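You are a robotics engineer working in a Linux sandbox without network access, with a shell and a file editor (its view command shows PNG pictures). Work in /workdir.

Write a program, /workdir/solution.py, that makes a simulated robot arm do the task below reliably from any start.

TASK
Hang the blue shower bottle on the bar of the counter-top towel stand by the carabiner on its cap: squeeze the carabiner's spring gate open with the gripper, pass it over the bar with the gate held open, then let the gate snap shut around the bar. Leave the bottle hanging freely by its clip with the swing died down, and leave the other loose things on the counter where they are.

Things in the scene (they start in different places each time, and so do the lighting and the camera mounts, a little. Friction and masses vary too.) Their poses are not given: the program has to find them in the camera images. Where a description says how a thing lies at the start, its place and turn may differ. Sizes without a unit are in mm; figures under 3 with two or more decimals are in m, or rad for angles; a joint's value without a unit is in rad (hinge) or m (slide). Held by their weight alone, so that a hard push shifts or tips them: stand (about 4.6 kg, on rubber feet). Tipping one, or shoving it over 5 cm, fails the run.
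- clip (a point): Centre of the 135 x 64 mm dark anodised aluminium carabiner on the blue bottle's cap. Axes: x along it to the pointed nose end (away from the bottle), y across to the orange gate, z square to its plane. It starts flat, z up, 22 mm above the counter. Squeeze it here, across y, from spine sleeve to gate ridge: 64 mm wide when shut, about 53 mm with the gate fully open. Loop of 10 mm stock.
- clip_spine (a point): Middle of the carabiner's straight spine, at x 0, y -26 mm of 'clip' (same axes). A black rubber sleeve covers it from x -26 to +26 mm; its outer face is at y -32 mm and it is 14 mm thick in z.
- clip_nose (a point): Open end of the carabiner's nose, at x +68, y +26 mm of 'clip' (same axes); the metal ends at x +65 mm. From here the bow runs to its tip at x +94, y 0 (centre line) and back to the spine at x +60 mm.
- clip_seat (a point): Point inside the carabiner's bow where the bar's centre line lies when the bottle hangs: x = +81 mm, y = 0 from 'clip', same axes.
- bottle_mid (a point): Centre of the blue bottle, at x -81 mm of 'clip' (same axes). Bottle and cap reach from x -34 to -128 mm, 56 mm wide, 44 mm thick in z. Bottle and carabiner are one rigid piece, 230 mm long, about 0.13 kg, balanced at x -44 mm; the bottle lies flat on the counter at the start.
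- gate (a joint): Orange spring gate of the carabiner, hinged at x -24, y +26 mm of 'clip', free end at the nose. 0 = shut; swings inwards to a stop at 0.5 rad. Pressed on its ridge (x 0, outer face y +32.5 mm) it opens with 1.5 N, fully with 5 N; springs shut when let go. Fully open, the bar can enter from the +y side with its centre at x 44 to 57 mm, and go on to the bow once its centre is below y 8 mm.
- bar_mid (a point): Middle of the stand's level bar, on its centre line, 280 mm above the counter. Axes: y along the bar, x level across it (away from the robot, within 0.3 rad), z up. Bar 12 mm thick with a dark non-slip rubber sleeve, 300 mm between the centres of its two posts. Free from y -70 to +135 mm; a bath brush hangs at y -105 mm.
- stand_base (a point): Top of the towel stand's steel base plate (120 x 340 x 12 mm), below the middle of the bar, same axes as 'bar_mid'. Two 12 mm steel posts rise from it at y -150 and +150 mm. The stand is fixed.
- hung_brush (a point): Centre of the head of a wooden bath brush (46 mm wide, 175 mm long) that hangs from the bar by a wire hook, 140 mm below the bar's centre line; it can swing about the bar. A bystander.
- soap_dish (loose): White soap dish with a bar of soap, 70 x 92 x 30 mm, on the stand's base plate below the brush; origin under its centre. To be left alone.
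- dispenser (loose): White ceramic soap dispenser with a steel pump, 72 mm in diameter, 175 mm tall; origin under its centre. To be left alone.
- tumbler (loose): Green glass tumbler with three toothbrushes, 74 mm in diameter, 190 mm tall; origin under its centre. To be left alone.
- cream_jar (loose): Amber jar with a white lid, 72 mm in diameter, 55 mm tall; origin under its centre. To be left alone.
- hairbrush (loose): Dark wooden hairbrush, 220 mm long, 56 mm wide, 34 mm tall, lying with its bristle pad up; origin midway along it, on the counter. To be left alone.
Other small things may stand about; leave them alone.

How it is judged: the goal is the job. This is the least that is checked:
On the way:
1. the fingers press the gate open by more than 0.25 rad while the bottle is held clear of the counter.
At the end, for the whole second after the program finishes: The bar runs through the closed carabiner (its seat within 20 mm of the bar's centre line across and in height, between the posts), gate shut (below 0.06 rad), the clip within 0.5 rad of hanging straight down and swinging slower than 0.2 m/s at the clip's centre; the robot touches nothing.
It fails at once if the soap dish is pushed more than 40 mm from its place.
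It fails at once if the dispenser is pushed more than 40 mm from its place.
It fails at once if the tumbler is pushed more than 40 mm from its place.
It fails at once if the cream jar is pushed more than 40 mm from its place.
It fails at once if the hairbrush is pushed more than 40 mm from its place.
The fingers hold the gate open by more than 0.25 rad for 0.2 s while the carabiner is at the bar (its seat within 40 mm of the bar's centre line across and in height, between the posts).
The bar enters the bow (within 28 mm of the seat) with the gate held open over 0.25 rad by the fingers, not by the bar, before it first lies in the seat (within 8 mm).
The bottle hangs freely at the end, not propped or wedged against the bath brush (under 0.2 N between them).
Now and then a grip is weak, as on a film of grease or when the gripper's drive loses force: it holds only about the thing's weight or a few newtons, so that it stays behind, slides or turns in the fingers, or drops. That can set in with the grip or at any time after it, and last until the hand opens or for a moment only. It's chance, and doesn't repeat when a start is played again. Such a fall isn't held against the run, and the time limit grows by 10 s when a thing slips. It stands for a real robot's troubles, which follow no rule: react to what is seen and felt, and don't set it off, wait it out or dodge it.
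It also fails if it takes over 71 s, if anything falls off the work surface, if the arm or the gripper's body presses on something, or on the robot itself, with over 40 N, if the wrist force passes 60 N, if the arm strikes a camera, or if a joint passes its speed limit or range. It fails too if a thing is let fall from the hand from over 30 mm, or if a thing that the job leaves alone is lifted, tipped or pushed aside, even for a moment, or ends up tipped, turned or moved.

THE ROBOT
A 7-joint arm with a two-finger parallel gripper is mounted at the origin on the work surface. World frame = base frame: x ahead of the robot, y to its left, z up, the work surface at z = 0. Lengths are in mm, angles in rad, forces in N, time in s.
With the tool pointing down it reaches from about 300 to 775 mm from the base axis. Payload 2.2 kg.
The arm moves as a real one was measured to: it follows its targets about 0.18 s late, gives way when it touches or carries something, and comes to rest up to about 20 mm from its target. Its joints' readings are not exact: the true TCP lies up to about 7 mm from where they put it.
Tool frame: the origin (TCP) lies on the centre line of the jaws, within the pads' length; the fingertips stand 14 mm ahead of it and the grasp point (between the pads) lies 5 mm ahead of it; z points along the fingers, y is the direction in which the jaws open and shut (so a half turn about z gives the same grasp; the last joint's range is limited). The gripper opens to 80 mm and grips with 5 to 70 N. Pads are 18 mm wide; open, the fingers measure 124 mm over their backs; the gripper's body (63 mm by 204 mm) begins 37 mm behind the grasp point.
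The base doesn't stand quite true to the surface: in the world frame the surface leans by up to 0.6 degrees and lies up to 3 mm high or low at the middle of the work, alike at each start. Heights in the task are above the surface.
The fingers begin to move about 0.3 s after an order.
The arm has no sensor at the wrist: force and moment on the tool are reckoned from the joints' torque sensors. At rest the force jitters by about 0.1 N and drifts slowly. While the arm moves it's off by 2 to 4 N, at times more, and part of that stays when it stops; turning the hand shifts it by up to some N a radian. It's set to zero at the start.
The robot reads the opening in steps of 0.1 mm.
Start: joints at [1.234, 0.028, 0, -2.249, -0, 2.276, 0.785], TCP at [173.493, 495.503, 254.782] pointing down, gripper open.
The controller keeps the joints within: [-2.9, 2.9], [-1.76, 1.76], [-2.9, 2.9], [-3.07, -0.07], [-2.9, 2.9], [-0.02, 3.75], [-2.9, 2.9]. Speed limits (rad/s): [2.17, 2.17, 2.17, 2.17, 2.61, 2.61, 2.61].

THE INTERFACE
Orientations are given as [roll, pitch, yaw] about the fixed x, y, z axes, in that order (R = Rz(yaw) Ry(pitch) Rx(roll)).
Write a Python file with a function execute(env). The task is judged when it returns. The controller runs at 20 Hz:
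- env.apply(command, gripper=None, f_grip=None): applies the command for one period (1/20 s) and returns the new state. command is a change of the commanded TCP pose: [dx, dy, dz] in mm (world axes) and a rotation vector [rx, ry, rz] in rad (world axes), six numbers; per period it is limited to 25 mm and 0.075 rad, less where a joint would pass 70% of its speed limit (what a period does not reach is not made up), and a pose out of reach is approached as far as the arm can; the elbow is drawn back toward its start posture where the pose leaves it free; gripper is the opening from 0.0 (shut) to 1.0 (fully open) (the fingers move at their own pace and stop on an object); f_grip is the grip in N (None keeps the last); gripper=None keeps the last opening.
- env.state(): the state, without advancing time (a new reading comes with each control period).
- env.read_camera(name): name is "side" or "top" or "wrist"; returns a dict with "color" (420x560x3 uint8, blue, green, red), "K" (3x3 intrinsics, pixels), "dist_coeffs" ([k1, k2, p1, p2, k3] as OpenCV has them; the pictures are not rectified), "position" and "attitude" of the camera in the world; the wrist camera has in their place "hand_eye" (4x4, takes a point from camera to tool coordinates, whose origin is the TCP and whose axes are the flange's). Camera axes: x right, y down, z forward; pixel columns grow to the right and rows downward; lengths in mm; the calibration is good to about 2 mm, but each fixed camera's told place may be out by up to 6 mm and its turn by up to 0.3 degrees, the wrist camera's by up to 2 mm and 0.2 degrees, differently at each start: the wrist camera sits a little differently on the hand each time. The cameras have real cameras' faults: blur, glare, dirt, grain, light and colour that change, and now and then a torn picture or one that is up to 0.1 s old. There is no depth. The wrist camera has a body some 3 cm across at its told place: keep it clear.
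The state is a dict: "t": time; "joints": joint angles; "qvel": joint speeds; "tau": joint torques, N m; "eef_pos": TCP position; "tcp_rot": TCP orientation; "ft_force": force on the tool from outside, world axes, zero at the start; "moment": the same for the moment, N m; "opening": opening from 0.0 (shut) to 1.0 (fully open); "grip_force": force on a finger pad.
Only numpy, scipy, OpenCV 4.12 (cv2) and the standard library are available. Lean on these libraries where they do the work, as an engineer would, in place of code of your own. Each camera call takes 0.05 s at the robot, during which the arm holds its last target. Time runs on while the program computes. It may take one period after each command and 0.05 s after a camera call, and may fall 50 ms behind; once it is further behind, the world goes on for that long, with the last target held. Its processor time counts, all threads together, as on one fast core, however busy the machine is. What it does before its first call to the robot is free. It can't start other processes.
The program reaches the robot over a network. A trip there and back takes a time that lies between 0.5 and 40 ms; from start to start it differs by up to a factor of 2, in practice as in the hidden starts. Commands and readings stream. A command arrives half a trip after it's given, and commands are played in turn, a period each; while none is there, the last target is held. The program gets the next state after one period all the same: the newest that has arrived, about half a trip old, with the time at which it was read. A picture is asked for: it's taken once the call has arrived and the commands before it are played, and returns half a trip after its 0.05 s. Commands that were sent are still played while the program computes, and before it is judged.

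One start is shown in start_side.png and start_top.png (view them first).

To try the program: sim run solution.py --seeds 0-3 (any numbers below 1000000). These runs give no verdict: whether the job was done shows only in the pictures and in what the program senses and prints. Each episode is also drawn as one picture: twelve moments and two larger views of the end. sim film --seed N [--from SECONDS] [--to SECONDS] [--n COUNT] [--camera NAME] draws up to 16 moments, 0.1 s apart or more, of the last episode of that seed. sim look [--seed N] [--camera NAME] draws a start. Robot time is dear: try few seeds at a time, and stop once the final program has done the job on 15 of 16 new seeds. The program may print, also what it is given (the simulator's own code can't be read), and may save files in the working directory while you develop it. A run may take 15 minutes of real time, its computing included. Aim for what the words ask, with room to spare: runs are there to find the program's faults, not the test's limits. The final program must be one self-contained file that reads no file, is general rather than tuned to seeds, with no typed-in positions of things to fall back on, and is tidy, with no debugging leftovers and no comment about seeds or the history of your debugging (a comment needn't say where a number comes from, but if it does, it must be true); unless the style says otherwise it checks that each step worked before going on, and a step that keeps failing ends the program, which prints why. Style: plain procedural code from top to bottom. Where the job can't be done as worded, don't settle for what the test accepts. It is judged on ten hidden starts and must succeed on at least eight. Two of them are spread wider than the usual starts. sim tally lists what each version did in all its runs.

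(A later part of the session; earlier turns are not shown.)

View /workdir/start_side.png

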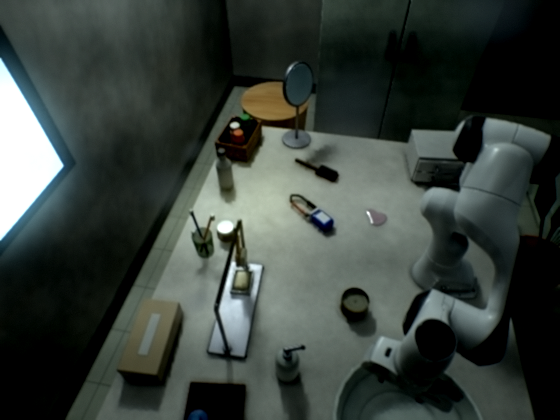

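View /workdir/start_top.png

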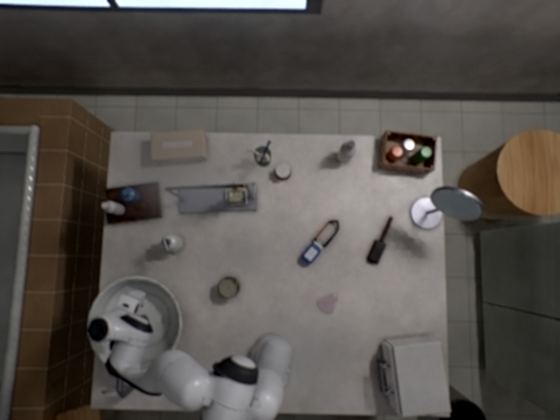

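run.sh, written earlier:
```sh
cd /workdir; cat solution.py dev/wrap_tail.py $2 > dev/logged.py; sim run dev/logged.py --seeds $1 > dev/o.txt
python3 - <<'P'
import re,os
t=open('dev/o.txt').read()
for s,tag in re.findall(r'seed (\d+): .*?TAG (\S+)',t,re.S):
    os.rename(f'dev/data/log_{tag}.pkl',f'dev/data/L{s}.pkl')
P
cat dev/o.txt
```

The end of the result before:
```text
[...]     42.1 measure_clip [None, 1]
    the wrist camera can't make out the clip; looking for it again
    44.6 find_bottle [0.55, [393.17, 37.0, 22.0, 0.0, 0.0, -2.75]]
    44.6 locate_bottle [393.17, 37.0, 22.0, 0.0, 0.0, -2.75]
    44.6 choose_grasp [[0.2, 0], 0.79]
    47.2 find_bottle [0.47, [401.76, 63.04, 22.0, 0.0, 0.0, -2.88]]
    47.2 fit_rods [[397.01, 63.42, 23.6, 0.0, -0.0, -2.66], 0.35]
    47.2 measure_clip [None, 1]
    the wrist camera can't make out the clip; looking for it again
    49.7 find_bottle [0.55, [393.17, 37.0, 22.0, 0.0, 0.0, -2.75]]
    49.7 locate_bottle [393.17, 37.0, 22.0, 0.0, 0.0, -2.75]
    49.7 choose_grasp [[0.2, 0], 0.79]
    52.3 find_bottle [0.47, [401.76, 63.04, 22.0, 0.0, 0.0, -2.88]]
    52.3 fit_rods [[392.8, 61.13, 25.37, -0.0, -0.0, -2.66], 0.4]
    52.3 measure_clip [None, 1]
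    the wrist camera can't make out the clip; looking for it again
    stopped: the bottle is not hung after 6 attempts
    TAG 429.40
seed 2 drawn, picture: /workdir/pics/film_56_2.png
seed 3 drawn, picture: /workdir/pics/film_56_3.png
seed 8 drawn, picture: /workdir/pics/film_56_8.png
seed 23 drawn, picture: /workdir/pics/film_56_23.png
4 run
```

```bash
cd /workdir && cat -n solution.py
```

```bash
cd /workdir && cat dev/run.sh dev/drop_tail.py; ls dev dev/data pics | head -150; sim tally
```

```text
     1	"""Hang the shower bottle on the towel stand's bar by its carabiner.
     2	
     3	The fixed cameras give rough poses; the wrist camera measures the bar and the clip. The clip is
     4	squeezed from above, turned nose up, led round the bar with the hand at an angle to it (so that
     5	the hand misses the post), rolled upright about the bar, seated and let go.
     6	
     7	Lengths are in mm, angles in rad. Poses are 4x4 matrices. The clip's frame here always has z up
     8	as the clip lay; 'gate' is +1 if the gate is then on its +y side and -1 if it lies upside down.
     9	'side' is +1 if the hand works from the bar's +y end and -1 if from the other.
    10	"""
    11	import cv2
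    12	import numpy as np
    13	from scipy.ndimage import convolve1d, maximum_filter, maximum_filter1d
    14	from scipy.optimize import least_squares
    15	from scipy.spatial.transform import Rotation as Rot
    16	
    17	# The things. A rod is (one end, other end, radius).
    18	BAR_HEIGHT = 280.0
    19	CLIP_HEIGHT = 22.0
    20	SEAT_X = 81.0
    21	BOTTLE_MID_X = -81.0
    22	SLEEVE_FACE = 31.0
    23	# The face that the wrist camera sees of a held bottle: the white label or, upside down, the blue
    24	# body. 'slack' is how much each of its face_offsets may vary with the light alone.
    25	FACES = {1: {"end": -62.0, "z": 22.0, "slack": (2.0, 5.0, 0.07, 3.0)},
    26	         -1: {"end": -48.0, "z": 16.0, "slack": (4.0, np.inf, np.inf, 9.0)}}
    27	CLIP_RODS = [((-18, -26, 0), (20, -26, 0), 7.0), ((32, -26, 0), (58, -26, 0), 5.0),
    28	             ((80, -17, 0), (89, -6, 0), 5.0), ((88, 6, 0), (73, 21, 0), 5.0),
    29	             ((10, 26, 0), (58, 26, 0), 4.0), ((-15, 26, 0), (-9, 26, 0), 4.0)]
    30	BAR_RODS = [((0, -135, 0), (0, 135, 0), 6.0)]
    31	POST_RODS = [((0, y, -15), (0, y, -230), 6.0) for y in (-150, 150)]
    32	
    33	# The arm: modified DH parameters (a, d, alpha) and the joint ranges that plans keep to.
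    34	DH = [(0, 333, 0), (0, 0, -np.pi / 2), (0, 316, np.pi / 2), (82.5, 0, np.pi / 2),
    35	      (-82.5, 384, -np.pi / 2), (0, 0, np.pi / 2), (88, 0, np.pi / 2)]
    36	TCP_OFFSET = 205.4
    37	JOINT_MIN = np.array([-2.8, -1.65, -2.8, -2.97, -2.7, 0.1, -2.78])
    38	JOINT_MAX = np.array([2.8, 1.65, 2.8, -0.6, 2.7, 3.6, 2.78])
    39	# Outer points of the gripper and of a held bottle, in the tool's frame.
    40	OUTLINE = ([(x, y, -32) for x in (-32, 32) for y in (-103, -50, 50, 103)]
    41	           + [(x, y, z) for x in (40, 85, 130) for y in (-35, 35) for z in (-20, 50)]
    42	           + [(-100, 0, 10), (-50, 0, 10), (0, -60, 14), (0, 60, 14)])
    43	PERIOD = 0.05
    44	LAG_PERIODS = 6
    45	METRE = np.array([1000, 1000, 1000, 1, 1, 1])
    46	FRICTION_LEAD = np.array([0.0025, 0.009, 0.0025, 0.0085, 0.008, 0.008, 0.009])
    47	TRIM_GAIN = 0.07
    48	
    49	# The job.
    50	GRIP_FORCE = 40.0
    51	EMPTY_WIDTH = 4.0
    52	GRASP_X = -3.0                   # the gate's ridge rolls to the middle of the pad as it opens
    53	HELD_WIDTH = (47.0, 55.5)        # jaw opening with the gate squeezed fully open
    54	# A grasp is (lean of the hand toward the nose, half turns that put the camera over the nose).
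    55	HANGING_GRASPS = [(0.2, 0), (0.25, 0), (0.1, 0), (0.0, 0)]
    56	MOVING_GRASPS = [(lean, turns) for lean in (0.0, 0.2, -0.15, -0.27, 0.4, 0.6) for turns in (0, 1)]
    57	SKEW = 0.72                      # angle between the hand and the bar
    58	THREAD_ROLL = 0.75               # the clip's angle from upright, about the bar, when threaded
    59	HANG_Y = {1: -33.0, -1: 104.0}    # place on the bar for each side, clear of post and brush
    60	CARRY_HEIGHT = 355.0
    61	STAND_MARGIN = 20.0
    62	ATTEMPTS = 6
    63	
    64	# Paths of the bar's centre in the clip's plane (x, y toward the gate).
    65	PATH_GATE_AWAY = [(49, 100), (49, 48)]
    66	PATH_GATE_NEAR = [(98, -52), (114, -28), (118, -2), (110, 25), (92, 46), (72, 55), (57, 49)]
    67	PATH_ENTRY = [(49, 34), (49, 22), (53, 11), (63, 2)]
    68	
    69	# Grid of the plan views of the counter: rows along x, columns along y.
    70	CELL = 4.0
    71	GRID_X = 100.0 + CELL * np.arange(220)
    72	GRID_Y = -680.0 + CELL * np.arange(340)
    73	
    74	
    75	# ---------------------------------------------------------------- poses
    76	
    77	def pose(position=(0, 0, 0), rotation=None):
    78	    matrix = np.eye(4)
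    79	    matrix[:3, 3] = position
    80	    if rotation is not None:
    81	        matrix[:3, :3] = rotation.as_matrix()
    82	    return matrix
    83	
    84	
    85	def turn(axis, angle):
    86	    return pose(rotation=Rot.from_euler(axis, angle))
    87	
    88	
    89	def transform(frame, points):
    90	    return np.asarray(points, float) @ frame[:3, :3].T + frame[:3, 3]
    91	
    92	
    93	def tcp_pose(state):
    94	    return pose(state["eef_pos"], Rot.from_euler("xyz", state["tcp_rot"]))
    95	
    96	
    97	def wrap(angle):
    98	    return (angle + np.pi) % (2 * np.pi) - np.pi
    99	
   100	
   101	def to_waypoint(frame, last_joint=0.785):
   102	    """A tool pose as [x, y, z, spin, tilt x, tilt y], in which paths are straight lines.
   103	
   104	    The spin is wound so that the last joint ends near last_joint, and so never runs through
   105	    that joint's stop on the way.
   106	    """
   107	    axis = np.cross([0, 0, -1], frame[:3, 2])
   108	    tilt = axis / max(np.linalg.norm(axis), 1e-9) * np.arccos(np.clip(-frame[2, 2], -1, 1))
   109	    across = Rot.from_rotvec(-tilt).apply(frame[:3, 0])
   110	    near = np.arctan2(frame[1, 3], frame[0, 3]) + 0.785 - last_joint
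   111	    return np.r_[frame[:3, 3], near + wrap(np.arctan2(across[1], across[0]) - near), tilt[:2]]
   112	
   113	
   114	def waypoint_rotation(waypoint):
   115	    tilt = Rot.from_rotvec([waypoint[4], waypoint[5], 0])
   116	    return tilt * Rot.from_euler("xz", [np.pi, waypoint[3]])
   117	
   118	
   119	def difference(waypoint, position, rotation):
   120	    """Shift and rotation vector that lead from a position and rotation to a waypoint."""
   121	    return np.r_[waypoint[:3] - position, (waypoint_rotation(waypoint) * rotation.inv()).as_rotvec()]
   122	
   123	
   124	# ---------------------------------------------------------------- cameras
   125	
   126	def take_view(robot, name):
   127	    shot = robot["env"].read_camera(name)
   128	    tool = tcp_pose(robot["env"].state())
   129	    if name == "wrist":
   130	        frame = tool @ shot["hand_eye"]
   131	    else:
   132	        frame = pose(shot["position"], Rot.from_euler("xyz", shot["attitude"]))
   133	    return {"image": shot["color"], "K": shot["K"], "dist": shot["dist_coeffs"], "frame": frame,
   134	            "tool": tool}
   135	
   136	
   137	def project(view, points):
   138	    """Pixels of world points, in an array of any shape. Far outside the picture the lens
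   139	    model is frozen, so that such points don't fold back into it."""
   140	    local = (np.asarray(points, float) - view["frame"][:3, 3]) @ view["frame"][:3, :3]
   141	    x, y = np.moveaxis(local[..., :2] / np.maximum(local[..., 2:], 1.0), -1, 0)
   142	    k1, k2, p1, p2, k3 = view["dist"]
   143	    r2 = np.minimum(x * x + y * y, 1.0)
   144	    gain = 1 + r2 * (k1 + r2 * (k2 + r2 * k3))
   145	    bent = np.stack([x * gain + 2 * p1 * x * y + p2 * (r2 + 2 * x * x),
   146	                     y * gain + 2 * p2 * x * y + p1 * (r2 + 2 * y * y)], -1)
   147	    return bent * np.diag(view["K"])[:2] + view["K"][:2, 2]
   148	
   149	
   150	def sample(image, pixels):
   151	    return cv2.remap(image, pixels.astype(np.float32), None, cv2.INTER_LINEAR,
   152	                     borderMode=cv2.BORDER_REPLICATE)
   153	
   154	
   155	def plan_view(view, height):
   156	    """The picture laid onto a level plane, as log colour relative to the surroundings."""
   157	    x, y = np.meshgrid(GRID_X, GRID_Y, indexing="ij")
   158	    image = sample(view["image"], project(view, np.dstack([x, y, np.full_like(x, height)])))
   159	    return np.log((image + 8.0) / (cv2.medianBlur(image, 51) + 8.0)).astype(np.float32)
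   160	
   161	
   162	def find_stand(views):
   163	    """Rough pose of the bar's middle, from the dark bar and the plate's edges, and a score."""
   164	    layers = [(plan_view(v, BAR_HEIGHT).mean(2), plan_view(v, 12).mean(2)) for v in views]
   165	    size = (len(GRID_Y), len(GRID_X))
   166	    reach = np.hypot(*np.meshgrid(GRID_X, GRID_Y, indexing="ij"))
   167	    reachable = np.uint8((reach > 300) & (reach < 780) & (abs(GRID_Y) < 500))
   168	    best = (0.0, None)
   169	    for yaw in np.arange(-0.6, 0.61, 0.03):
   170	        warp = cv2.getRotationMatrix2D((size[0] / 2, size[1] / 2), -np.degrees(yaw), 1)
   171	        total = 0
   172	        for layer, weight in zip(layers, (1.0, 0.6)):
   173	            high, low = [cv2.blur(cv2.warpAffine(a, warp, size), (3, 1)) for a in layer]
   174	            line = np.minimum(np.roll(high, 3, 0), np.roll(high, -3, 0)) - high
   175	            sides = np.minimum(abs(np.roll(low, 1, 0) - np.roll(low, -1, 0)), 0.25)
   176	            ends = np.minimum(abs(np.roll(low, 1, 1) - np.roll(low, -1, 1)), 0.25)
   177	            sides, ends = cv2.blur(sides, (85, 1)), cv2.blur(ends, (1, 29))
   178	            score = (cv2.blur(np.clip(line, 0, 0.35), (75, 1))
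   179	                     + 0.5 * (np.roll(sides, 15, 0) + np.roll(sides, -15, 0))
   180	                     + 0.35 * (np.roll(ends, 43, 1) + np.roll(ends, -43, 1)))
   181	            total = total + weight * (score + cv2.dilate(score, np.ones((3, 5)))) / 2
   182	        _, top, _, cell = cv2.minMaxLoc(total, cv2.warpAffine(reachable, warp, size))
   183	        if top > best[0]:
   184	            column, row = cv2.invertAffineTransform(warp) @ [*cell, 1]
   185	            place = (GRID_X[0] + CELL * row, GRID_Y[0] + CELL * column, BAR_HEIGHT)
   186	            best = (top, pose(place) @ turn("z", yaw))
   187	    return best
   188	
   189	
   190	def find_bottle(views, near=None):
   191	    """Rough pose of the lying clip and a score up to 1: a blue body with a dark loop at its end.
   192	
   193	    If the pose near is given, only the counter about it is searched.
   194	    """
   195	    maps = []
   196	    for view in views:
   197	        plan = cv2.GaussianBlur(plan_view(view, CLIP_HEIGHT + 6), (0, 0), 0.7)
   198	        line = cv2.morphologyEx(plan.mean(2), cv2.MORPH_BLACKHAT, np.ones((7, 7)))
   199	        maps.append((np.clip((plan[..., 0] - plan[..., 2]) / 0.4, 0, 1), np.minimum(line / 0.4, 1)))
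   200	    yaws = np.arange(-np.pi, np.pi, np.pi / 24)
   201	    if near is None:
   202	        x, y = np.meshgrid(GRID_X, GRID_Y, indexing="ij")
   203	        blobs = sum(cv2.GaussianBlur(blue, (0, 0), 6) for blue, _ in maps) * (np.hypot(x, y) < 850)
   204	        middles = []
   205	        for _ in range(3):
   206	            middles.append(np.array([x.flat[blobs.argmax()], y.flat[blobs.argmax()]]))
   207	            blobs *= np.hypot(x - middles[-1][0], y - middles[-1][1]) > 70
   208	    else:
   209	        middles = [transform(near, (BOTTLE_MID_X, 0, 0))[:2]]
   210	        yaws = yaws[abs(yaws) < 0.7] + np.arctan2(near[1, 0], near[0, 0])
   211	
   212	    def ring(corners):
   213	        return rod_points([((*a, 0), (*b, 0), 0) for a, b in zip(corners, corners[1:])], 10)[0]
   214	
   215	    body = ring([(-54, -22), (-54, 22), (-121, 22), (-121, -22), (-54, -22)])
   216	    round_body = ring([(-45, 46), (-146, 46), (-146, -46), (-45, -46)])
   217	    loop = ring([(-20, -26), (66, -26), (94, 0), (66, 26), (-20, 26)])
   218	    off_loop = np.vstack([ring([(-10, 0), (62, 0)]),
   219	                          ring([(0, -46), (74, -46), (118, 0), (74, 46), (0, 46)])])
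   220	    shifts = np.stack(np.meshgrid(*2 * [np.arange(-24, 25, 4.0)]), -1).reshape(-1, 2)
   221	
   222	    def mean_over(image, points, middle):
   223	        """For each yaw and shift, the mean of the map over the points."""
   224	        spun = np.exp(1j * yaws)[:, None] * (points[:, 0] - BOTTLE_MID_X + 1j * points[:, 1])
   225	        spun = np.stack([spun.real, spun.imag], -1) + middle - (GRID_X[0], GRID_Y[0])
   226	        cells = (spun[:, None] + shifts[:, None])[..., ::-1] / CELL
   227	        return sample(image, cells.reshape(-1, len(points), 2)).mean(1).reshape(len(yaws), 13, 13)
   228	
   229	    best = (0.0, near)
   230	    for middle in middles:
   231	        total = 0
   232	        for blue, line in maps:
   233	            score = (mean_over(blue, body, middle) - mean_over(blue, round_body, middle)
   234	                     + mean_over(line, loop, middle) - mean_over(line, off_loop, middle)) / 2
   235	            total = total + (score + maximum_filter(score, (1, 5, 5))) / (2 * len(maps))
   236	        yaw, shift = divmod(total.argmax(), len(shifts))
   237	        if total.max() > best[0]:
   238	            best = (total.max(), pose((*(middle + shifts[shift]), CLIP_HEIGHT))
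   239	                    @ turn("z", yaws[yaw]) @ pose((-BOTTLE_MID_X, 0, 0)))
   240	    return best
   241	
   242	
   243	def free_room(top_view, clip):
   244	    """Distance from each cell of the plan view to the nearest thing other than the bottle."""
   245	    plan = cv2.GaussianBlur(plan_view(top_view, 20), (0, 0), 1.0)
   246	    contrast = cv2.morphologyEx(plan, cv2.MORPH_GRADIENT, np.ones((3, 3))).max(2)
   247	    x, y = np.meshgrid(GRID_X, GRID_Y, indexing="ij")
   248	    local = transform(np.linalg.inv(clip), np.dstack([x, y, np.zeros_like(x)]))
   249	    bottle = (abs(local[..., 0] + 15) < 140) & (abs(local[..., 1]) < 58)
   250	    free = (contrast < max(0.07, 3 * np.median(contrast))) | bottle
   251	    return CELL * cv2.distanceTransform(free.astype(np.uint8), cv2.DIST_L2, 3)
   252	
   253	
   254	def rod_points(rods, spacing):
   255	    """Points along the rods, with the direction and the radius at each."""
   256	    rows = []
   257	    for start, end, radius in rods:
   258	        span = np.subtract(end, start)
   259	        length = np.linalg.norm(span)
   260	        rows += [np.r_[point, span / length, radius]
   261	                 for point in np.linspace(start, end, int(length / spacing) + 1)]
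   262	    rows = np.array(rows)
   263	    return rows[:, :3], rows[:, 3:6], rows[:, 6]
   264	
   265	
   266	def find_rod_centres(view, frame, model, reach, dark):
   267	    """Look across each model point, up to reach mm either way, for the rod's two edges.
   268	
   269	    Returns the model points that were found, their pixels, the directions searched along,
   270	    and how many points lay in the picture.
   271	    """
   272	    local, directions, radii = model
   273	    points = transform(frame, local)
   274	    across = np.cross(directions @ frame[:3, :3].T, points - view["frame"][:3, 3])
   275	    across /= np.linalg.norm(across, axis=1, keepdims=True)
   276	    pixels = project(view, points)
< truncated lines 277-627 >
... 627	    lift = []
   628	    for waypoint in across:
   629	        tool = pose(waypoint[:3], waypoint_rotation(waypoint))
   630	        outline = transform(np.linalg.inv(stand) @ tool, OUTLINE)
   631	        over_bar = (abs(outline[:, 0]) < 50) & (abs(outline[:, 1]) < 200)
   632	        lift.append(np.max(40 - outline[over_bar, 2], initial=0))
   633	    across[:, 2] += np.max(lift - 150 * abs(shares - shares[:, None]), axis=1)
   634	    return [*across, goal]
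   635	
   636	
   637	def travel(robot, goal, stand, grip=None):
   638	    """Move through free space; returns "grip" if the grip gives way on the way."""
   639	    outcome = move(robot, route(robot["path"][-1], goal, stand), 340, grip=grip)
   640	    if outcome == "blocked":
   641	        raise RuntimeError("the arm ran into something on its way")
   642	    return outcome
   643	
   644	
   645	# ---------------------------------------------------------------- at the stand
   646	
   647	def choose_side(stand):
   648	    """The end of the bar to work from: the one that keeps the wrist within its range."""
   649	    bearing = np.arctan2(stand[1, 3], stand[0, 3]) - np.arctan2(stand[1, 0], stand[0, 0])
   650	    return 1 if bearing > -0.08 else -1
   651	
   652	
   653	def hand_attitude(stand, side, roll, pitch=0.0):
   654	    """The hand lying on its side with the camera beneath, at an angle to the bar."""
   655	    level = turn("z", np.arctan2(stand[1, 0], stand[0, 0]))
   656	    return level @ turn("y", roll) @ turn("z", side * (SKEW - np.pi / 2)) @ turn("y", np.pi / 2 + pitch)
   657	
   658	
   659	def before_stand(stand, side, across, along, height):
   660	    """Waypoint in the threading attitude, placed in the stand's frame."""
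   661	    frame = hand_attitude(stand, side, THREAD_ROLL)
   662	    frame[:3, 3] = transform(stand, (across, side * along, height))
   663	    return to_waypoint(frame)
   664	
   665	
   666	def bar_at(stand, side, grip, x, y, roll=THREAD_ROLL, pitch=0.0):
   667	    """Waypoint at which the bar crosses the held clip's plane at x, y (y toward the gate)."""
   668	    frame = hand_attitude(stand, side, roll, pitch)
   669	    crossing = transform(frame @ grip["clip"], (x, grip["gate"] * y, 0))
   670	    aside = crossing - transform(frame @ grip["clip"], (60, 0, 0))
   671	    frame[:3, 3] = transform(stand, (0, HANG_Y[side] + aside @ stand[:3, 1], 0)) - crossing
   672	    return to_waypoint(frame)
   673	
   674	
   675	def survey_bar(robot, stand, side):
   676	    """Measure the bar with the hand held as for threading, so that the arm's errors cancel."""
   677	    models = [(rod_points(BAR_RODS, 5), True), (rod_points(POST_RODS, 8), False)]
   678	    spread = np.array([8, 6, 8, 0.01, 0.01, 0.04])
   679	    stops = [(-100, 60, 105), (-105, 60, 45), (-105, 60, -20)]
   680	    for _ in range(2):
   681	        travel(robot, before_stand(stand, side, *stops[0]), stand)
   682	        views = []
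   683	        for stop in stops:
   684	            if views and move(robot, [before_stand(stand, side, *stop)], 200):
   685	                raise RuntimeError("the arm ran into something in front of the stand")
   686	            settle(robot, 10)
   687	            views.append(take_view(robot, "wrist"))
   688	        fitted, shares = fit_rods(views, stand, models, spread, (24, 10, 4))
   689	        if np.sort(shares[0])[1] > 0.4:
   690	            return fitted
   691	        stops = [(across + 20, along - 30, height + 25) for across, along, height in stops]
   692	    raise RuntimeError("the wrist camera can't make out the bar")
   693	
   694	
   695	# ---------------------------------------------------------------- at the bottle
   696	
   697	def locate_bottle(robot, stand):
   698	    """Rough pose of a bottle that was lost, seen with the arm out of the cameras' way."""
   699	    for bearing in (0.0, 1.0, -1.0):
   700	        parked = pose((330 * np.cos(bearing), 330 * np.sin(bearing), 420))
   701	        travel(robot, to_waypoint(parked @ turn("z", bearing + 1.5) @ turn("x", np.pi)), stand)
   702	        hold(robot, 0.3)
   703	        score, clip = find_bottle([take_view(robot, "top"), take_view(robot, "side")])
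   704	        if score > 0.4:
   705	            return clip
   706	    raise RuntimeError("can't find the bottle lying on the counter")
   707	
   708	
   709	def measure_clip(robot, clip, grasp, last_joint, stand):
   710	    """Come down toward the clip, measuring it at two heights. Returns its pose and gate side."""
   711	    travel(robot, to_waypoint(grasp_pose(clip, grasp, 170), last_joint), stand)
   712	    settle(robot, 15)
   713	    view = take_view(robot, "wrist")
   714	    score, clip = find_bottle([view], near=clip)
   715	    gate = gate_side(view, clip)
   716	    clip = fit_clip(view, clip, gate) if score > 0.3 else None
   717	    if clip is None or move(robot, [to_waypoint(grasp_pose(clip, grasp, 85), last_joint)], 170):
   718	        return None, gate
   719	    settle(robot, 8)
   720	    for _ in range(2):
   721	        closer = fit_clip(take_view(robot, "wrist"), clip, gate)
   722	        if closer is not None:
   723	            break
   724	    return closer, gate
   725	
   726	
   727	def squeeze(robot, clip, gate, grasp, last_joint):
   728	    """Close the jaws on spine and gate. Returns what is known of the grip, or None."""
   729	    near, target = [to_waypoint(grasp_pose(clip, grasp, back), last_joint) for back in (30, 0)]
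   730	    if move(robot, [near], 90, force_limit=12) or settle(robot, 3.5) > 5:
   731	        return None
   732	    if move(robot, [target], 45, force_limit=12) or settle(robot, 2.0) > 4:
   733	        return None
   734	    in_hand = np.linalg.inv(tcp_pose(robot["state"])) @ clip
   735	    hold(robot, 0.9, gripper=0.0, trim=False)
   736	    if not gate_is_squeezed(robot):
   737	        return None
   738	    # The pad on the sleeve squares the clip up and sets its place across the jaws.
   739	    square = np.linalg.inv(grasp_pose(np.eye(4), (0.0, grasp[1])))[:3, :3]
   740	    along = square.T @ in_hand[:3, 0]
   741	    lean = np.arctan2(along[2], along[0])
   742	    held = pose((in_hand[0, 3], 0, in_hand[2, 3]), Rot.from_matrix(square)) @ turn("y", -lean)
   743	    held = held @ pose((0, gate * (SLEEVE_FACE - jaw_width(robot) / 2), 0))
   744	    grip = {"clip": held, "gate": gate, "lean": lean, "face": None}
   745	    if grasp in HANGING_GRASPS:
   746	        # The closing jaws also draw the clip along and skew it a little, by amounts that vary.
   747	        view = take_view(robot, "wrist")
   748	        offsets = face_offsets(view, held, gate)
   749	        if offsets is None or abs(offsets[0]) > 11:
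   750	            return None
   751	        x, y, skew, _ = offsets * (1, gate > 0, gate > 0, 1)
   752	        grip["clip"] = held @ pose((x, np.clip(y, -3, 3), 0)) @ turn("z", np.clip(skew, -0.06, 0.06))
   753	        grip["face"] = face_offsets(view, grip["clip"], gate)
   754	    return grip
   755	
   756	
   757	def let_go(robot):
   758	    hold(robot, 0.75, gripper=1.0, trim=False)
   759	
   760	
   761	def lay_down(robot, spot, grasp, last_joint, stand, slow_from):
   762	    """Lay the bottle on the counter, going slowly over the last slow_from mm, and let go.
   763	
   764	    Returns its rough pose, or None if it was lost on the way.
   765	    """
   766	    above, target = [to_waypoint(grasp_pose(spot, grasp, back), last_joint) for back in (slow_from, 1)]
   767	    if robot["path"][-1][2] > above[2] or np.linalg.norm(robot["path"][-1][:2] - above[:2]) > 50 \
   768	            or abs(robot["path"][-1][3] - above[3]) > 0.2:
   769	        travel(robot, above, stand)
   770	    kept = jaw_width(robot) > EMPTY_WIDTH
   771	    if kept:
   772	        move(robot, [raised(target, target[2] + 20)], 90, force_limit=12)
   773	        move(robot, [target], 45, force_limit=10)
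   774	        hold(robot, 0.2)
   775	    let_go(robot)
   776	    return spot if kept else None
   777	
   778	
   779	# ---------------------------------------------------------------- hanging
   780	
   781	def thread(robot, stand, side, grip):
   782	    """Lead the open clip round the bar. Returns whether the bar is in it; if not, backs out."""
   783	    approach = PATH_GATE_AWAY if side * grip["gate"] > 0 else PATH_GATE_NEAR
   784	    waypoints = [bar_at(stand, side, grip, *point) for point in approach + PATH_ENTRY]
   785	    mouth = len(approach)
   786	    sound = not travel(robot, waypoints[0], stand, grip=grip)
   787	    sound = sound and settle(robot, 5) < 8 and still_held(robot, grip)
   788	    if not sound:
   789	        return False
   790	    sound = not move(robot, waypoints[1:mouth], 55, force_limit=12, grip=grip)
   791	    sound = sound and settle(robot, 2.0) < 4 and still_held(robot, grip)
   792	    sound = sound and not move(robot, waypoints[mouth:], 28, force_limit=12, grip=grip)
   793	    distances = [np.linalg.norm(w[:3] - robot["state"]["eef_pos"]) for w in waypoints]
   794	    reached = int(np.argmin(distances))
   795	    if sound or reached == len(waypoints) - 1:
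   796	        return True
   797	    move(robot, waypoints[:max(reached, 1)][::-1], 50)
   798	    return False
   799	
   800	
   801	def seat_and_release(robot, stand, side, grip):
   802	    """Roll the clip upright about the bar, lower it into its seat, let go and draw back."""
   803	    lean = max(grip["lean"], 0.0)
   804	    roll = max(0.32 - 1.2 * lean, 0.05)     # keeps the wrist above the things on the counter
   805	    path = [bar_at(stand, side, grip, 63 + 5 * s, 2 - s, THREAD_ROLL + s * (roll - THREAD_ROLL), s * lean)
   806	            for s in np.linspace(0, 1, 9)]
   807	    path.append(bar_at(stand, side, grip, SEAT_X - 6, 0, roll, lean))
   808	    move(robot, path, 30, turn_rate=0.5, force_limit=15)
   809	    hold(robot, 0.2)
   810	    let_go(robot)
   811	    here = robot["path"][-1]
   812	    backward = -waypoint_rotation(here).apply([0, 0, 1]) * [1, 1, 0]
   813	    backward /= np.linalg.norm(backward)
   814	    clear = here + np.r_[38 * backward, 0, 0, 0]
   815	    away = clear + np.r_[50 * backward - 15 * stand[:3, 0], 0, 0, 0]
   816	    if move(robot, [clear], 45, force_limit=15) or move(robot, [away], 100, force_limit=15):
   817	        raise RuntimeError("the hand caught on something while drawing back")
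   818	
   819	
   820	def blue_centre(view, near):
   821	    """Centre of the blue in the picture about the pixel near, or None if there is little."""
   822	    blue = blueness(view)
   823	    rows, columns = np.indices(blue.shape)
   824	    about = np.hypot(columns - near[0], rows - near[1]) < 150
   825	    weight = np.clip(blue - np.percentile(blue, 40) - 0.07, 0, 0.08) * about
   826	    if np.count_nonzero(weight) < 2000:
   827	        return None
   828	    return np.array([np.average(columns, weights=weight), np.average(rows, weights=weight)])
   829	
   830	
   831	def hangs_still(robot, stand, side):
   832	    """Whether the bottle is seen under the bar; if it is, waits for its swing to die down."""
   833	    middle = transform(stand, (0, HANG_Y[side], BOTTLE_MID_X - SEAT_X))
   834	    settle(robot, 10)
   835	    track = []
   836	    for count in range(30):
   837	        view = take_view(robot, "wrist")
   838	        expected = project(view, middle)
   839	        centre = blue_centre(view, expected)
   840	        if centre is not None:
   841	            track.append(centre - expected)
   842	        elif count > 3 and not track:
   843	            break
   844	        if len(track) >= 6 and np.ptp(track[-6:], axis=0).max() < 10:
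   845	            break
   846	        hold(robot, 0.1, trim=False)
   847	    return len(track) >= 6 and np.linalg.norm(np.mean(track[-6:], 0)) < 90
   848	
   849	
   850	# ---------------------------------------------------------------- the job
   851	
   852	def hang_bottle(robot):
   853	    for _ in range(3):
   854	        views = [take_view(robot, "top"), take_view(robot, "side")]
   855	        stand_score, stand = find_stand(views)
   856	        bottle_score, clip = find_bottle(views)
   857	        if stand_score > 0.4 and bottle_score > 0.35:
   858	            break
   859	    else:
   860	        raise RuntimeError("can't find the stand and the bottle in the fixed cameras")
   861	    room = free_room(views[0], clip)
   862	    side = choose_side(stand)
   863	    stand = survey_bar(robot, stand, side)
   864	
   865	    for _ in range(ATTEMPTS):
   866	        if clip is None:
   867	            clip = locate_bottle(robot, stand)
   868	        grasp, last_joint = choose_grasp(clip, stand)
   869	        suits_hanging = grasp in HANGING_GRASPS
   870	        clip, gate = measure_clip(robot, clip, grasp, last_joint, stand)
   871	        if clip is None:
   872	            print("the wrist camera can't make out the clip; looking for it again")
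   873	            continue
   874	        if not suits_hanging:
   875	            spot, spot_joint = choose_spot(room, clip, grasp, stand)
   876	
   877	        grip = squeeze(robot, clip, gate, grasp, last_joint)
   878	        if grip is None:
   879	            print("the grip didn't open the gate; taking it again")
   880	            let_go(robot)
   881	            continue
   882	        lifted = to_waypoint(grasp_pose(clip, grasp, 40), last_joint)
   883	        held = not move(robot, [lifted], 80, grip=grip)
   884	        hold(robot, 0.2)
   885	        held = held and still_held(robot, grip)
   886	
   887	        if held and not suits_hanging:
   888	            print("laying the bottle elsewhere for a better grasp")
   889	            clip = lay_down(robot, spot, grasp, spot_joint, stand, 50)
   890	        elif held and thread(robot, stand, side, grip):
   891	            seat_and_release(robot, stand, side, grip)
   892	            if hangs_still(robot, stand, side):
   893	                print("the bottle hangs on the bar")
   894	                return
   895	            print("the bottle is not on the bar; looking for it")
   896	            clip = None
   897	        else:
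   898	            hold(robot, 0.3)
   899	            if jaw_width(robot) > EMPTY_WIDTH:
   900	                print("the bottle moved in the grip or didn't go on; laying it down to start again")
   901	                clip = lay_down(robot, clip, grasp, last_joint, stand, 170)
   902	            else:
   903	                print("the bottle slipped out; looking for it")
   904	                let_go(robot)
   905	                clip = clip if robot["state"]["eef_pos"][2] < 100 else None
   906	    raise RuntimeError(f"the bottle is not hung after {ATTEMPTS} attempts")
   907	
   908	
   909	def execute(env):
   910	    cv2.setNumThreads(1)
   911	    try:
   912	        hang_bottle(start_robot(env))
   913	    except RuntimeError as reason:
   914	        print("stopped:", reason)
```

```text
cd /workdir; cat solution.py dev/wrap_tail.py $2 > dev/logged.py; sim run dev/logged.py --seeds $1 > dev/o.txt
python3 - <<'P'
import re,os
t=open('dev/o.txt').read()
for s,tag in re.findall(r'seed (\d+): .*?TAG (\S+)',t,re.S):
    os.rename(f'dev/data/log_{tag}.pkl',f'dev/data/L{s}.pkl')
P
cat dev/o.txt
_cfg={'418.04':3.2,'431.07':4.6,'438.50':2.4,'429.40':6.0}
_adv2=advance;_w={'t0':None,'n':0}
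_sq=squeeze
def squeeze(robot,*a):
    r=_sq(robot,*a)
    if _w['t0'] is None:_w['t0']=robot['state']['t']
    return r
def advance(robot,w,gripper=None,trim=True):
    at=_cfg['%.2f'%_LOG['views'][0][2]['frame'][0,3]]
    if _w['t0'] and robot['state']['t']-_w['t0']>at and _w['n']<9:
        _w['n']+=1;gripper=0.85 if _w['n']<9 else 0.
    return _adv2(robot,w,gripper,trim)
dev:
b1.py
barpath.py
coarse.py
ctl_tail.py
data
drop_tail.py
g2.py
g3.py
geo.py
ident.py
ident2.py
ident3.py
inhand.py
k1.py
kin.py
logged.py
mock.py
mock2.py
ns.py
o.txt
o0.txt
o1.txt
o2.txt
o3.txt
p0.py
p1.py
plot.py
run.sh
t1.py
t2.py
t3.py
t4.py
views.py
weak_tail.py
wrap_tail.py

dev/data:
L1.pkl
L11.pkl
L16.pkl
L17.pkl
L19.pkl
L2.pkl
L20.pkl
L23.pkl
L26.pkl
L3.pkl
L6.pkl
L7.pkl
L8.pkl
L9.pkl
id.pkl
p1.pkl
res.pkl
res2.pkl
s0.pkl
s1.pkl
s10.pkl
s11.pkl
s12.pkl
s13.pkl
s14.pkl
s15.pkl
s16.pkl
s17.pkl
s18.pkl
s19.pkl
s2.pkl
s20.pkl
s21.pkl
s22.pkl
s23.pkl
s24.pkl
s25.pkl
s26.pkl
s27.pkl
s3.pkl
s4.pkl
s5.pkl
s6.pkl
s7.pkl
s8.pkl
s9.pkl

pics:
film_33_2.png
film_33_3.png
film_34_16.png
film_38_11.png
film_38_6.png
film_38_7.png
film_38_8.png
film_3_0.png
film_42_16.png
film_42_26.png
film_42_6.png
film_42_9.png
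film_48_1.png
film_48_17.png
film_48_19.png
film_48_20.png
film_48_23.png
film_48_9.png
film_52_2.png
film_52_23.png
film_52_3.png
film_52_8.png
film_56_2.png
film_56_23.png
film_56_3.png
film_56_8.png
look_1.png
look_2.png
look_3.png
look_4.png
look_5.png
look_6.png
look_7.png
part_0_20.png
part_1_19.png
part_2_19.png
version 1, dev/p0.py: 2 runs, on seeds 0-1; peak wrist force 0 N, highest fall 0 mm, largest shift of a thing to be left alone 0 mm
version 2, dev/p1.py: 1 runs, on seeds 0; peak wrist force 1 N, highest fall 0 mm, largest shift of a thing to be left alone 0 mm
version 3, dev/p0.py: 28 runs, on seeds 0-27; peak wrist force 0 N, highest fall 0 mm, largest shift of a thing to be left alone 0 mm
version 4, dev/logged.py: 2 runs, on seeds 2-3; peak wrist force 13 N, highest fall 0 mm, largest shift of a thing to be left alone 0 mm
version 5, dev/logged.py: 1 runs, on seeds 16; peak wrist force 2 N, highest fall 0 mm, largest shift of a thing to be left alone 0 mm
version 6, dev/logged.py: 4 runs, on seeds 6-8,11; peak wrist force 7 N, highest fall 3 mm, largest shift of a thing to be left alone 0 mm
version 7, dev/logged.py: 4 runs, on seeds 6,9,16,26; peak wrist force 6 N, highest fall 3 mm, largest shift of a thing to be left alone 0 mm
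version 8, dev/logged.py: 6 runs, on seeds 1,9,17,19-20,23; peak wrist force 6 N, highest fall 4 mm, largest shift of a thing to be left alone 0 mm
version 9, dev/logged.py: 4 runs, on seeds 2-3,8,23; peak wrist force 6 N, highest fall 5 mm, largest shift of a thing to be left alone 0 mm
version 10, dev/logged.py: 4 runs, on seeds 2-3,8,23; peak wrist force 3 N, highest fall 232 mm, largest shift of a thing to be left alone 35 mm
The program as it stands hasn't run.
```

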